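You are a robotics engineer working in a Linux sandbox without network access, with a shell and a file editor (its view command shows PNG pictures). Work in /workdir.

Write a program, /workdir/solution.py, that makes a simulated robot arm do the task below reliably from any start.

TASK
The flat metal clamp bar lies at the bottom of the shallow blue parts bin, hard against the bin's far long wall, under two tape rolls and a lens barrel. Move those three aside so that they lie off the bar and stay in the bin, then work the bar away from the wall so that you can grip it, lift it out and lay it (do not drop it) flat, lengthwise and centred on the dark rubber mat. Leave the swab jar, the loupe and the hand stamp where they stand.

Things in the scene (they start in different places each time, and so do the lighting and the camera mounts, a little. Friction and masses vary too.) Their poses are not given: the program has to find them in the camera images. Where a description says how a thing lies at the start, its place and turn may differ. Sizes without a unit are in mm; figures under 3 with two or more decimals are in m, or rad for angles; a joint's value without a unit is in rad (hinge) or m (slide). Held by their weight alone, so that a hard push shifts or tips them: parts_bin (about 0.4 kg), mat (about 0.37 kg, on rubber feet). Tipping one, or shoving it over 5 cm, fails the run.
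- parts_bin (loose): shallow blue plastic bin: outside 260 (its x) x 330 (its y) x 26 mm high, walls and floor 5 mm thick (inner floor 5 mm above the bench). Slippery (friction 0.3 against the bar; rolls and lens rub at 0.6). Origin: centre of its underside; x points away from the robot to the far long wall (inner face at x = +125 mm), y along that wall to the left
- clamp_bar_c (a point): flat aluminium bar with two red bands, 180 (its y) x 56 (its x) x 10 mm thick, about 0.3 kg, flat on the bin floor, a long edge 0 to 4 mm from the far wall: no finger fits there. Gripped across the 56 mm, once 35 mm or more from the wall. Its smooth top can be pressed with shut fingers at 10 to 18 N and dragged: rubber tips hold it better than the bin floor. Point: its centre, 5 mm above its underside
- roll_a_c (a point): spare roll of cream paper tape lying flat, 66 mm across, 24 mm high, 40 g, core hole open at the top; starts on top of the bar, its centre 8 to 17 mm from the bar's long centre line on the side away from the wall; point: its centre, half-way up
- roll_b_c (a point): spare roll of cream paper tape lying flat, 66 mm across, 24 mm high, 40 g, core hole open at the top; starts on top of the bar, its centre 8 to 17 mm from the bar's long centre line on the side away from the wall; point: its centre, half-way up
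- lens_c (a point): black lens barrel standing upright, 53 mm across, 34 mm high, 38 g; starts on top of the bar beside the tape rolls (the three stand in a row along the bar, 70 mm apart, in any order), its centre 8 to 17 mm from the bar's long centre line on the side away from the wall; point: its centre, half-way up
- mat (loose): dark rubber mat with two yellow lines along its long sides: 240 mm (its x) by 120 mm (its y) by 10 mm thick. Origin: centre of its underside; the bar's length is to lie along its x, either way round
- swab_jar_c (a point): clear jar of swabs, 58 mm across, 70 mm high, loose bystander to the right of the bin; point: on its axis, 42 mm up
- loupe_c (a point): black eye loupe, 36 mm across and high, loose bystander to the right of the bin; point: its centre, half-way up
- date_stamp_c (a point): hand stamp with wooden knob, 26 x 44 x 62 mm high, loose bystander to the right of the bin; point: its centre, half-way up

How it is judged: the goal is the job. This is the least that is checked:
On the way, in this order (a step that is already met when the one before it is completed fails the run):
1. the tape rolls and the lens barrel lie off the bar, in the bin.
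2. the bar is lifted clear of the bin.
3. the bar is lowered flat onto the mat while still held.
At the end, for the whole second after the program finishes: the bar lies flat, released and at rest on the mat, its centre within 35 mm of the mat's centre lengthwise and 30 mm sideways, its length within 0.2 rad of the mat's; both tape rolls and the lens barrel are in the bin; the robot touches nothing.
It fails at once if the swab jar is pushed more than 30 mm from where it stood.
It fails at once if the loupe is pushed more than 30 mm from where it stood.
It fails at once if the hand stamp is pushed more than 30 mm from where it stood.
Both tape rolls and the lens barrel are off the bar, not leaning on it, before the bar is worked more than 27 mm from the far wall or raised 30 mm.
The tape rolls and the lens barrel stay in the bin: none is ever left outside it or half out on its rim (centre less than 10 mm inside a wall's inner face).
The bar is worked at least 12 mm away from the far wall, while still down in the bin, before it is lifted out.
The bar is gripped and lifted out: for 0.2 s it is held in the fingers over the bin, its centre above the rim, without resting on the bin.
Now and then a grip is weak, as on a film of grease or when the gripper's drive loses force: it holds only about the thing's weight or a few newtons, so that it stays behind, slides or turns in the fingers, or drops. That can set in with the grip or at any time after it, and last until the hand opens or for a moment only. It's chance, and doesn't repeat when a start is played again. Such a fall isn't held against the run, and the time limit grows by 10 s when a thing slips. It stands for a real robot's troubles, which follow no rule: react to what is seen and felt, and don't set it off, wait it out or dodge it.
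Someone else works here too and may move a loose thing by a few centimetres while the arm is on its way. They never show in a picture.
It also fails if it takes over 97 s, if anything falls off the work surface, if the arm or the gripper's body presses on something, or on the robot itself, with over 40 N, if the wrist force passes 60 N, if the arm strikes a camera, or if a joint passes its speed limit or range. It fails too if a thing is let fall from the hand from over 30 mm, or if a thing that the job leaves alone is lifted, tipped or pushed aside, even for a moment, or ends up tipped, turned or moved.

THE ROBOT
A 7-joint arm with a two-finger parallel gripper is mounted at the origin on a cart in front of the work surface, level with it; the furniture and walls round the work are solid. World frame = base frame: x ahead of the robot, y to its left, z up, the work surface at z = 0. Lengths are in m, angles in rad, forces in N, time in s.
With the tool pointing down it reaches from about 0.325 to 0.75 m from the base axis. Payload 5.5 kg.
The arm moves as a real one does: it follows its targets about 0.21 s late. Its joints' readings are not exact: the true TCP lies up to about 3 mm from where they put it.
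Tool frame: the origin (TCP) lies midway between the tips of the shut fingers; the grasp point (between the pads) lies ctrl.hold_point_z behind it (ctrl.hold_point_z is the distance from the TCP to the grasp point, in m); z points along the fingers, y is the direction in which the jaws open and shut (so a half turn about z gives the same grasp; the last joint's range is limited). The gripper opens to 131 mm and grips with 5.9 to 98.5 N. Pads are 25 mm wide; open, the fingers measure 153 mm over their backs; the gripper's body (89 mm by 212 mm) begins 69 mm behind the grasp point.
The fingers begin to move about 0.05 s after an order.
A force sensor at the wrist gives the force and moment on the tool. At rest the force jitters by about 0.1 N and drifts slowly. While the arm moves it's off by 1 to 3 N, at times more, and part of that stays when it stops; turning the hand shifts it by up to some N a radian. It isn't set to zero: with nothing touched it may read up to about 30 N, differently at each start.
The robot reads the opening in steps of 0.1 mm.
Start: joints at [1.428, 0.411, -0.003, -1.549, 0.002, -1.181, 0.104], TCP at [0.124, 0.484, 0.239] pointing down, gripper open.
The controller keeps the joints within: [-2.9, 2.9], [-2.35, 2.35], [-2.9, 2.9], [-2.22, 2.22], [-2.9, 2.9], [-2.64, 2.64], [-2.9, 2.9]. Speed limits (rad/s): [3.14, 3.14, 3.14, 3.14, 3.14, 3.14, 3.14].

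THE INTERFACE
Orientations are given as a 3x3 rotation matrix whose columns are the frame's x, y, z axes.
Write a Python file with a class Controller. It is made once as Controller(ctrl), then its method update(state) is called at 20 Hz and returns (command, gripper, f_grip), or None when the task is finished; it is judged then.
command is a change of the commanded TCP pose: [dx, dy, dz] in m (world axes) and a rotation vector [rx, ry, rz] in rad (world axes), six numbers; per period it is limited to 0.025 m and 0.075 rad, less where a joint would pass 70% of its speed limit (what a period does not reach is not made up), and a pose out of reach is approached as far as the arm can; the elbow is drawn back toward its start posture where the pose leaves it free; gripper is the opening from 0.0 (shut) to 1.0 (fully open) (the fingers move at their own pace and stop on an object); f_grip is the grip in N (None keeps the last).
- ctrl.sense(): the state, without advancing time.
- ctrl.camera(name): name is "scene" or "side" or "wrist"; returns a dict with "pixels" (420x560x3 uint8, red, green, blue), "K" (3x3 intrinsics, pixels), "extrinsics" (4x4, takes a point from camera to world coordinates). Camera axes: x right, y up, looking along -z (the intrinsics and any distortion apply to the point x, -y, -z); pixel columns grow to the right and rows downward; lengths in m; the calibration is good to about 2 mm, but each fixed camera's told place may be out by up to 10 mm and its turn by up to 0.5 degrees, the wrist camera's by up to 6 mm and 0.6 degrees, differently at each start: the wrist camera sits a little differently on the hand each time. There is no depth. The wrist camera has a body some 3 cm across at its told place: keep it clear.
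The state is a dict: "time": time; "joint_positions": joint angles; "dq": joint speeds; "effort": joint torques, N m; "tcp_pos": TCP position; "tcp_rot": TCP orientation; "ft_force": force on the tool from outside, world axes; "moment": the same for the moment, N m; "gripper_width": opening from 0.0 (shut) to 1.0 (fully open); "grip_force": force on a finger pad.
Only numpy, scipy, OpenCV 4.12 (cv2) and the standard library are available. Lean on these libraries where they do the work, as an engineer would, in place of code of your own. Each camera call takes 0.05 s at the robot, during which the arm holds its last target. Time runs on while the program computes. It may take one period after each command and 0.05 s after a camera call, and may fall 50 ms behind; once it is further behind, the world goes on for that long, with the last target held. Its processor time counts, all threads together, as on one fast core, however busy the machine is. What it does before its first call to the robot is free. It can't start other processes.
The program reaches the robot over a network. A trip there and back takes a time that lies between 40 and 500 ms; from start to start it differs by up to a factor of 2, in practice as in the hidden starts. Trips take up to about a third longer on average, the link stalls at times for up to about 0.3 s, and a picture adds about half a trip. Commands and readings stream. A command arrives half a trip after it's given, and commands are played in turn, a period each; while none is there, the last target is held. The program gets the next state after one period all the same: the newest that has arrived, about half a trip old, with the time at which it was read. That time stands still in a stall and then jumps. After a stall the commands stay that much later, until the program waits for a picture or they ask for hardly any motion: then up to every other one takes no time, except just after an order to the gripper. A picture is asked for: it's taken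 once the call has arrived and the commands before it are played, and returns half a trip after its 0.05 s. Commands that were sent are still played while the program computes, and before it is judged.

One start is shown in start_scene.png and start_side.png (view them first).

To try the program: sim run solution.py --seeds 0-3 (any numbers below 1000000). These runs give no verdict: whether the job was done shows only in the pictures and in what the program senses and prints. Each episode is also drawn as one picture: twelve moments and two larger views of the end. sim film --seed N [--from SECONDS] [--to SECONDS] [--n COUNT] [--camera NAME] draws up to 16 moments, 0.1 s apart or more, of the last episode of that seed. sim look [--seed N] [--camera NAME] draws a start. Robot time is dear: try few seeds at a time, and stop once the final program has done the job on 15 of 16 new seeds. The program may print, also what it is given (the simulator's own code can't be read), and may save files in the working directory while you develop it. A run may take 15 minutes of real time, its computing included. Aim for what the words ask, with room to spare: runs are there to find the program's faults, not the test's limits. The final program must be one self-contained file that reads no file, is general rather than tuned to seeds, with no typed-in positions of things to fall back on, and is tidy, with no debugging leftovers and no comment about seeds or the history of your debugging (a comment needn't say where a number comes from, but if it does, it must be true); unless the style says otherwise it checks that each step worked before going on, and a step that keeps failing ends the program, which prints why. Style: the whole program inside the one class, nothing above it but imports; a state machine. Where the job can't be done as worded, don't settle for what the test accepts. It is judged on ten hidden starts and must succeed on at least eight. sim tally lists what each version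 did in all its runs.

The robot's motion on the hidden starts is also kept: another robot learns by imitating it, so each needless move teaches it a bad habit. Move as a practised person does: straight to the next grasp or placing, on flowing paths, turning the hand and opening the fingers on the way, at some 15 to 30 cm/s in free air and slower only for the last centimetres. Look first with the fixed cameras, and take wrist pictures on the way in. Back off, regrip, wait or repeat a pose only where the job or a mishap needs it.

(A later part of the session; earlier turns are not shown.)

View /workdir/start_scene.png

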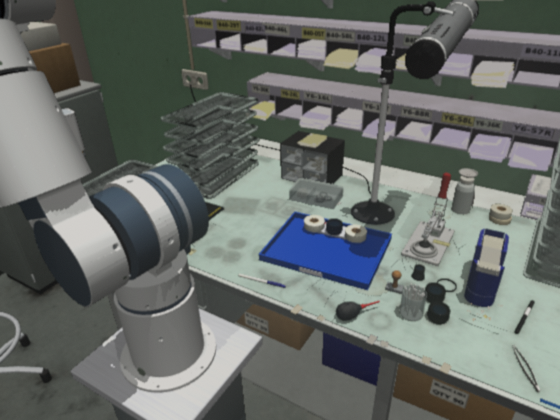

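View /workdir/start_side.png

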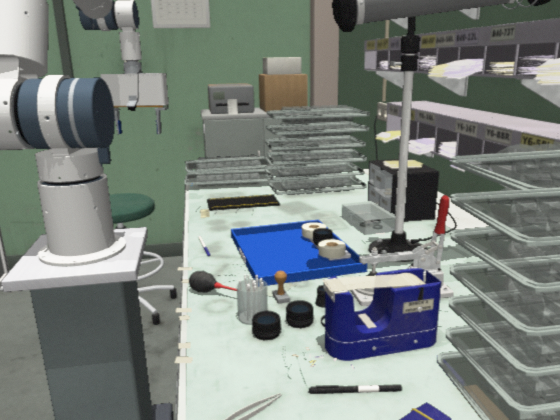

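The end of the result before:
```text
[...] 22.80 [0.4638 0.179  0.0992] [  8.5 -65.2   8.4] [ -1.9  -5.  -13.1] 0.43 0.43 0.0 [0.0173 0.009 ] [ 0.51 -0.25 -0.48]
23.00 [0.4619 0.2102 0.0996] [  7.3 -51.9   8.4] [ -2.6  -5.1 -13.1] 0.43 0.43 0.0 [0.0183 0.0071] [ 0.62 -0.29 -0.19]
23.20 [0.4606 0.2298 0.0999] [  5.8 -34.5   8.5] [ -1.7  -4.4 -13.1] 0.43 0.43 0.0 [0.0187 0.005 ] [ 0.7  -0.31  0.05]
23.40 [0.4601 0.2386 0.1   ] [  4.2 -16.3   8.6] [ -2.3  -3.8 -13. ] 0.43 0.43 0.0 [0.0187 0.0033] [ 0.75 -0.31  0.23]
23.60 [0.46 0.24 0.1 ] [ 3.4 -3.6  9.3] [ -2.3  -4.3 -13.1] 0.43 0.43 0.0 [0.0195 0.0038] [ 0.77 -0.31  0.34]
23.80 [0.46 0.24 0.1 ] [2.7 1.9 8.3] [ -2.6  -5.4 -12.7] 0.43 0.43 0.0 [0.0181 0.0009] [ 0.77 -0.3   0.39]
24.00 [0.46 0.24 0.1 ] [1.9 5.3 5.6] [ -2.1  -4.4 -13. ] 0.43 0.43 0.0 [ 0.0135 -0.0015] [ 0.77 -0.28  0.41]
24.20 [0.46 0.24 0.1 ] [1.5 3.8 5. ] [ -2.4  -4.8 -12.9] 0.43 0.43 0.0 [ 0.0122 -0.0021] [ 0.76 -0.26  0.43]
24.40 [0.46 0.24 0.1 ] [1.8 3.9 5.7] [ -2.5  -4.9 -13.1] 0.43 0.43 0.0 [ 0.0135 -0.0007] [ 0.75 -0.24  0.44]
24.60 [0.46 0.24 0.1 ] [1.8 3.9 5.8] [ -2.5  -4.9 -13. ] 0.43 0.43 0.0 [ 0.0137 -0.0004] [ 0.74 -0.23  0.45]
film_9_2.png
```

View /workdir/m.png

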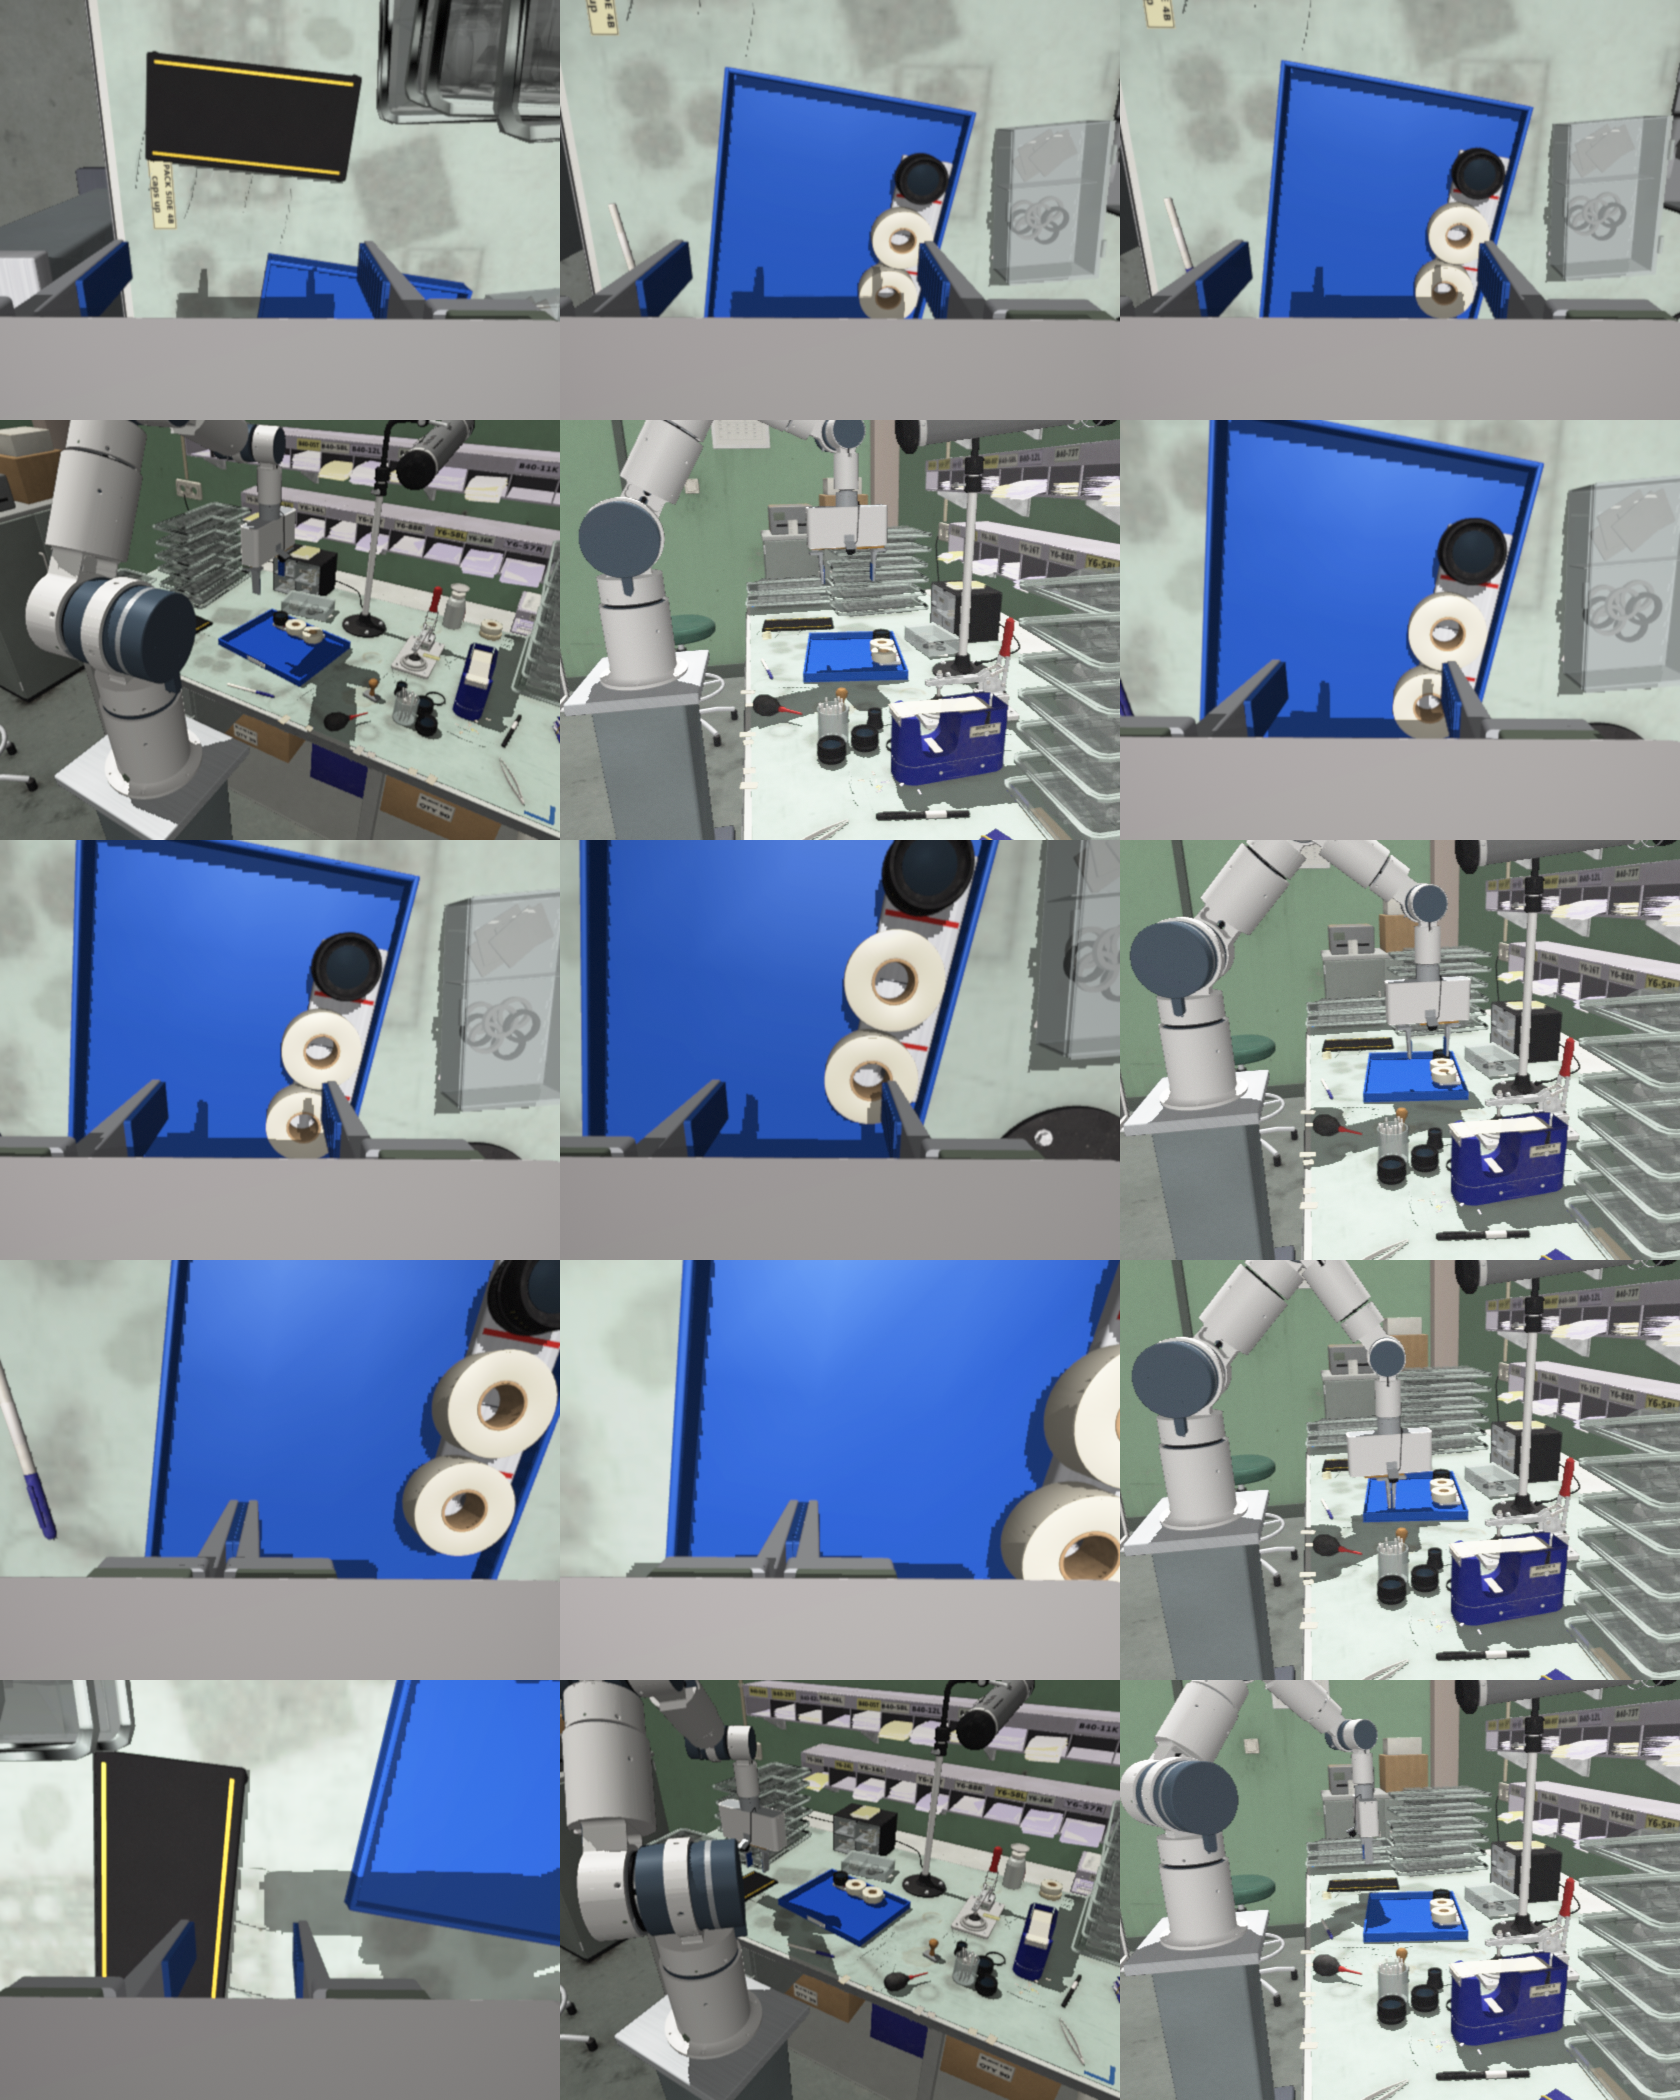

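```bash
cd /workdir; cat > v4.py <<'E'
import pickle,cv2,numpy as np,glob
np.set_printoptions(precision=4,suppress=True,linewidth=200)
L,P=pickle.load(open('d/p2.pkl','rb'))
for i,(s,p,g) in enumerate(L):
    if 17.9<s['time']<19.1 or 20.2<s['time']<20.7: print('%.2f'%s['time'],round(p[2]*1e3+5.9,2),round(s['tcp_pos'][2]*1e3,2),s['ft_force'].round(1))
for n,c,s0,s1 in P: 
    if n=='wrist': print(s0['time'],s1['time'],s1['tcp_rot'].T@(c['extrinsics'][:3,3]-s1['tcp_pos']),np.arctan2(s1['tcp_rot'][1,1],s1['tcp_rot'][0,1]))
print(np.arctan2(L[0][0]['tcp_rot'][1,1],L[0][0]['tcp_rot'][0,1]))
D=[pickle.load(open(f,'rb')) for f in sorted(glob.glob('d/s?.pkl'))]
def proj(c,P):
    E=c['extrinsics'];q=(P-E[:3,3])@E[:3,:3]*[1,-1,-1];u=q@c['K'].T;return u[...,:2]/u[...,2:]
def ray(c,u):
    E=c['extrinsics'];d=E[:3,:3]@(np.linalg.inv(c['K'])@[u[0],u[1],1]*[1,-1,-1]);return E[:3,3],d/np.linalg.norm(d)
def tri(*r):
    A=sum(np.eye(3)-np.outer(d,d) for o,d in r);b=sum((np.eye(3)-np.outer(d,d))@o for o,d in r);return np.linalg.solve(A,b)
d=D[0]
print('lamp end',tri(ray(d['scene'],(418,42)),ray(d['side'],(352,6))),'pole',tri(ray(d['scene'],(368,198)),ray(d['side'],(407,236))))
ims=[]
for d in D[:4]+[{'st':P[i][3],'wrist':P[i][1]} for i in (8,11)]:
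    s=d['st'];c=d['wrist'];im=cv2.resize(c['pixels'][220:340,:,::-1],None,fx=3,fy=3,interpolation=cv2.INTER_CUBIC);w=s['gripper_width']*.0655
    for sg in(-1,1):
        q=np.array([[.0125,sg*w,0],[-.0125,sg*w,0],[-.0125,sg*w,-.04],[.0125,sg*w,-.04]])
        u=(proj(c,q@s['tcp_rot'].T+s['tcp_pos'])-[0,220]+.5)*3-.5
        cv2.polylines(im,[u.round().astype('i4')],1,(0,0,255))
    ims.append(im)
cv2.imwrite('m.png',np.vstack(ims))
def rect(c,z):
    y,x=np.meshgrid(np.arange(.2,-.15,-.0005),np.arange(.72,.5,-.0005))
    return cv2.remap(c['pixels'],proj(c,np.dstack([x,y,x*0+z])).astype('f4'),None,1)[:,:,::-1]
cv2.imwrite('m2.png',np.vstack([np.hstack([rect(P[i][1],z) for z in(.015,.039)]) for i in (3,4,9)]))
E
python3 v4.py
```

View /workdir/m.png

View /workdir/m2.png

```text
17.92 3.9 6.59 [ -0.   -3.2 -13.2]
17.97 3.6 6.29 [  0.1  -3.1 -13.3]
18.02 3.3 5.99 [  0.   -3.3 -13.1]
18.07 3.0 5.69 [  0.2  -3.1 -13. ]
18.12 2.7 5.39 [  0.2  -2.9 -13.1]
18.17 2.4 5.08 [  0.3  -3.  -13. ]
18.21 2.1 4.84 [  0.3  -2.9 -12.6]
18.27 1.8 4.73 [-0.9 -1.7 -6.7]
18.32 1.8 4.67 [-1.7 -0.8 -0.6]
18.37 1.8 4.65 [-2.5 -0.1  3.4]
18.42 1.8 4.62 [-3.4  0.4  7.5]
18.47 1.8 4.59 [-4.3  1.3 12.4]
18.52 1.8 4.57 [-5.1  2.1 16.6]
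18.57 1.8 4.55 [-5.9  2.8 21.1]
18.62 1.8 4.53 [-6.7  3.4 25.6]
18.67 1.8 4.51 [-7.1  4.  28.7]
18.72 1.8 4.5 [-7.4  4.2 30.7]
18.77 1.8 4.49 [-7.5  4.4 31.9]
18.82 1.8 4.49 [-7.7  4.5 32.7]
18.87 1.8 4.49 [-7.7  4.7 33.3]
18.92 1.8 4.49 [-7.8  4.7 33.6]
18.97 1.8 4.49 [-7.7  4.8 33.8]
18.97 1.8 4.49 [-7.7  4.8 33.8]
18.97 1.8 4.49 [-7.7  4.8 33.8]
18.97 1.8 4.49 [-7.7  4.8 33.8]
20.25 4.46 4.48 [-6.8  4.8 35.1]
20.30 7.59 4.48 [-6.9  4.8 35. ]
20.35 12.15 4.48 [-6.9  4.7 34.9]
20.40 18.11 4.48 [-6.8  4.9 34.7]
20.45 25.32 4.48 [-6.7  4.9 34.3]
20.50 33.54 4.49 [-5.8  4.9 32.6]
20.54 42.49 4.55 [-0.8  1.8 18.8]
20.60 51.8 4.93 [  1.8  -2.2 -13.9]
20.65 61.11 7.11 [ -2.3  -2.2 -15.2]
2.2583 2.425 [ 0.0805  0.02   -0.1832] -0.006434589527712284
3.925 4.0833 [ 0.0829  0.0206 -0.1822] -0.0028140030313741652
5.0833 5.2417 [ 0.08    0.0224 -0.1822] -0.0006251686200342934
6.5417 6.7 [ 0.0821  0.0211 -0.1858] -0.0017215744392202134
7.7 7.8667 [ 0.0801  0.0226 -0.1828] -0.0006399884247995534
9.8667 10.05 [ 0.0801  0.0223 -0.1825] 5.149209655401238e-05
12.2083 12.3667 [ 0.08    0.0224 -0.1824] -0.0008051092081446757
19.8167 20.0083 [ 0.08    0.0223 -0.1824] -0.0005069414092704121
24.65 24.8167 [ 0.08    0.0223 -0.1824] -1.5708765025720695
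-0.24997796701219938
lamp end [ 0.5949 -0.3442  0.5558] pole [ 0.7957 -0.1955  0.0269]
```

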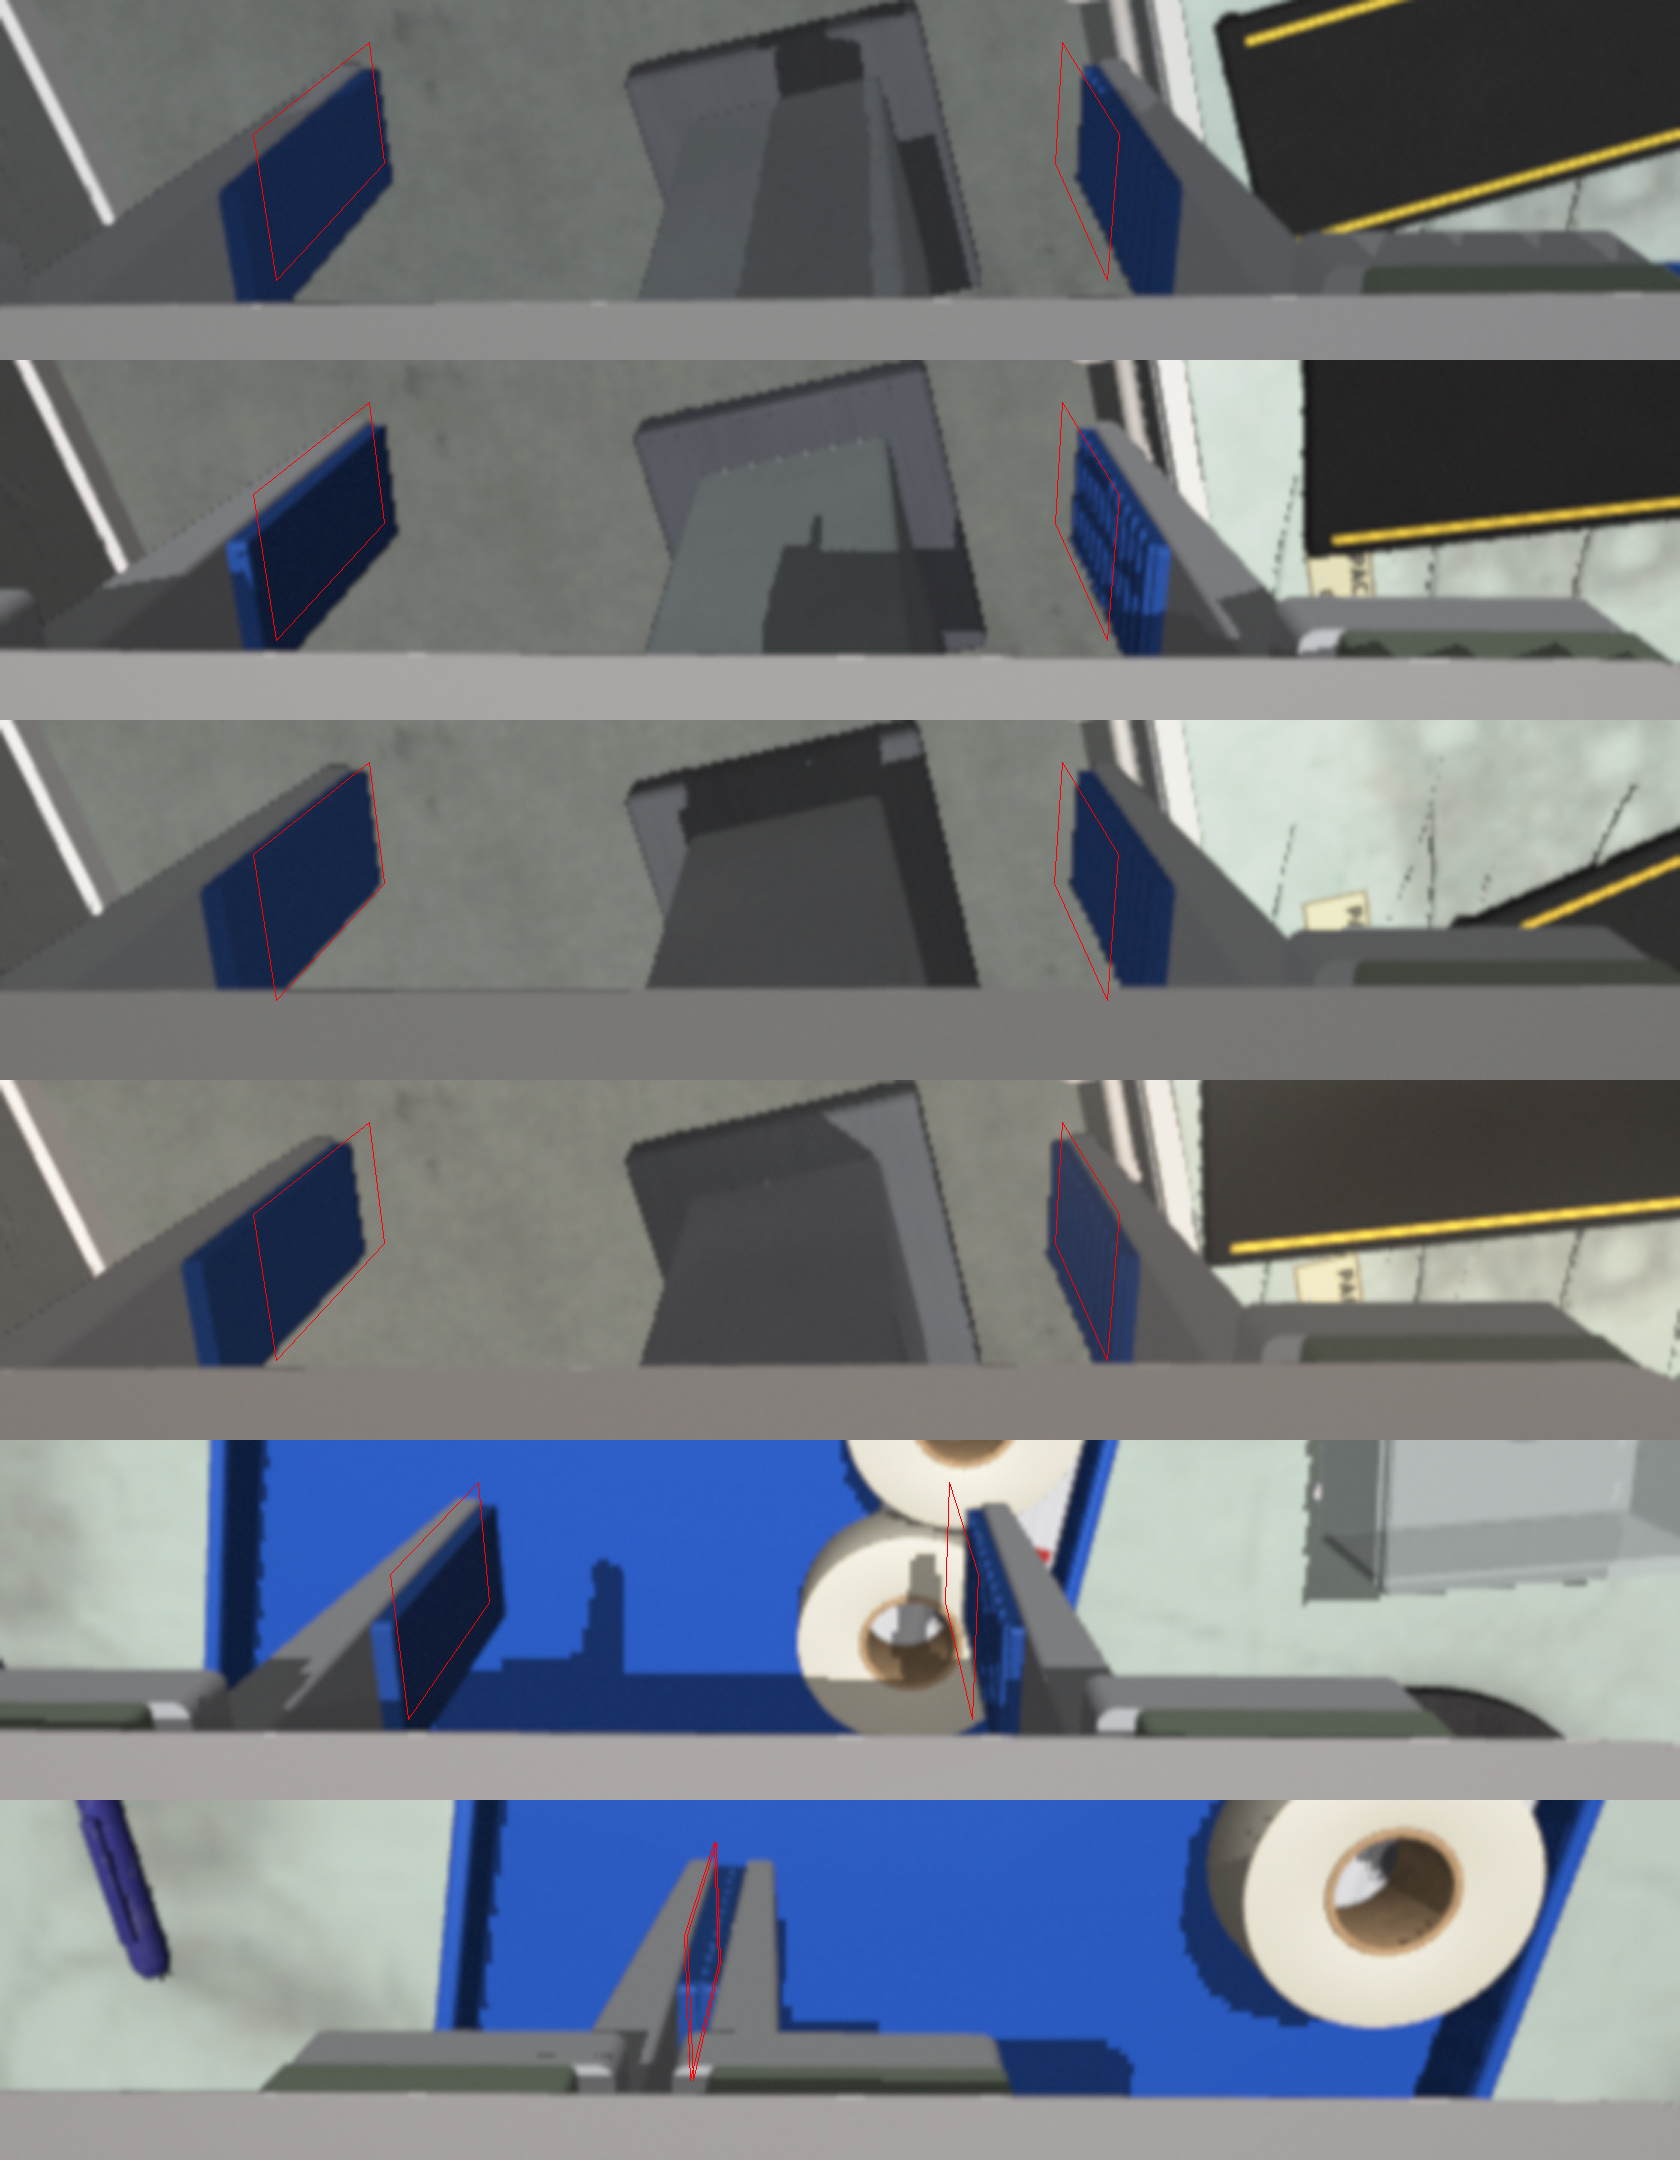

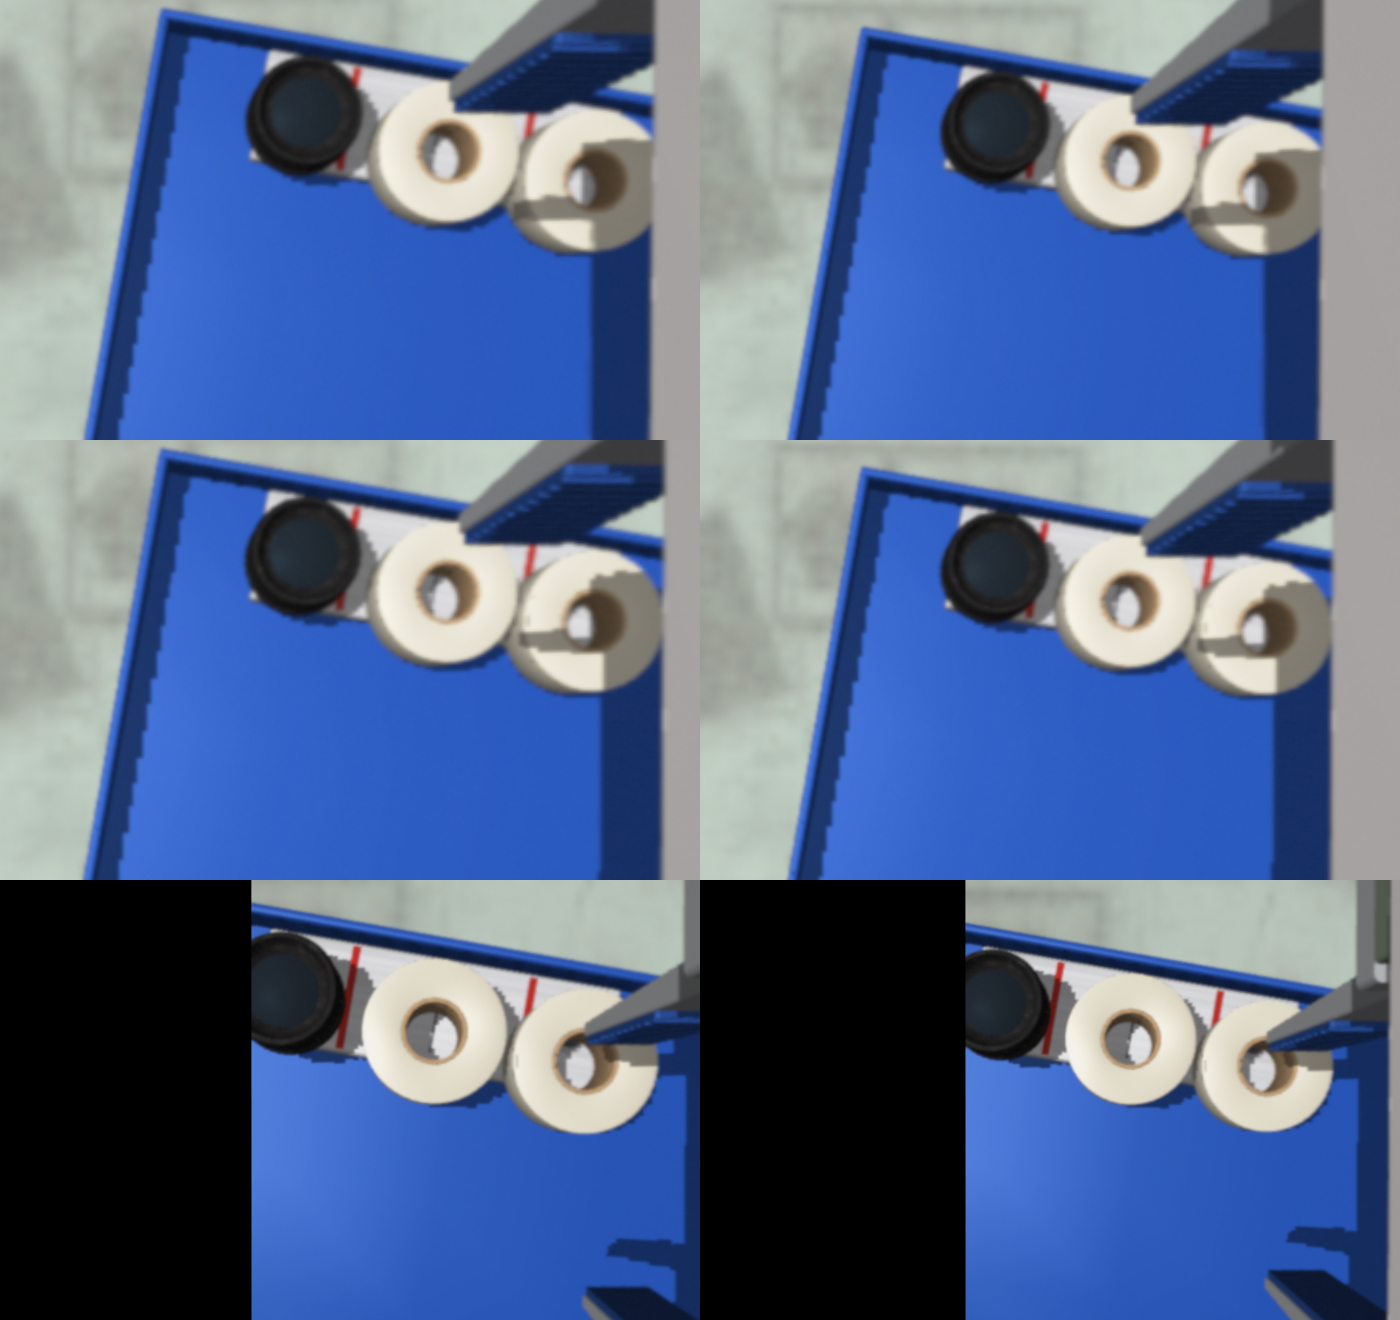

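```bash
cd /workdir; cat > v5.py <<'E'
import pickle,cv2,numpy as np,glob
np.set_printoptions(precision=1,suppress=True,linewidth=200)
D=[pickle.load(open(f,'rb')) for f in sorted(glob.glob('d/s?.pkl'))]
A=[]
for d in D:
    c=d['wrist'];s=d['st'];im=cv2.resize(c['pixels'],None,fx=4,fy=4).astype('f4');r,g,b=im.transpose(2,0,1)
    m=((b-r)/(b+r+10)>.2).astype('u1');m[:4*220]=0
    n,lab,st,ce=cv2.connectedComponentsWithStats(m);k=sorted(np.argsort(-st[1:,4])[:2]+1,key=lambda i:ce[i,0])
    row=[]
    for sg,i in zip((1,-1),k):
        v,u=np.nonzero(lab==i);v=(v+.5)/4-.5;u=(u+.5)/4-.5
        for j in (np.argmax(sg*u-3*v),np.argmax(sg*u+.35*v)):
            E=c['extrinsics'];dd=s['tcp_rot'].T@E[:3,:3]@(np.linalg.inv(c['K'])@[u[j],v[j],1]*[1,-1,-1]);o=s['tcp_rot'].T@(E[:3,3]-s['tcp_pos'])
            row+=list((o-dd*o[2]/dd[2])[:2]*1e3)
    A.append(row);print(np.array(row), c['pixels'][380,280],c['pixels'][100,200])
print(np.mean(A,0),np.std(A,0))
E
python3 v5.py
```

```text
[  6.8 -65.1 -16.5 -64.8   7.7  70.6 -15.8  70.1] [141 141 143] [111 115 111]
[  7.6 -63.9 -14.4 -63.5   7.2  69.5 -16.6  69.1] [167 165 164] [121 124 118]
[ 10.5 -67.2 -12.4 -66.6  10.5  69.6 -12.8  68.9] [120 118 116] [126 130 124]
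[  7.9 -70.3 -14.5 -70.    8.2  64.8 -14.9  64.5] [133 127 123] [135 134 126]
[ 13.3 -63.4  -8.1 -62.9  14.1  67.6  -8.3  67.3] [112 110 110] [120 125 123]
[ 16.9 -62.9  -5.3 -62.6  16.5  70.4  -6.8  68.9] [96 93 90] [121 126 124]
[  8.7 -66.  -14.2 -65.7   9.7  72.2 -14.9  71.2] [112 113 113] [110 113 109]
[  9.7 -67.7 -13.1 -67.4  10.3  67.7 -13.7  67.7] [94 92 92] [116 119 115]
[ 10.2 -65.8 -12.3 -65.4  10.5  69.  -13.   68.4] [3.2 2.3 3.5 2.4 3.  2.1 3.3 1.9]
```

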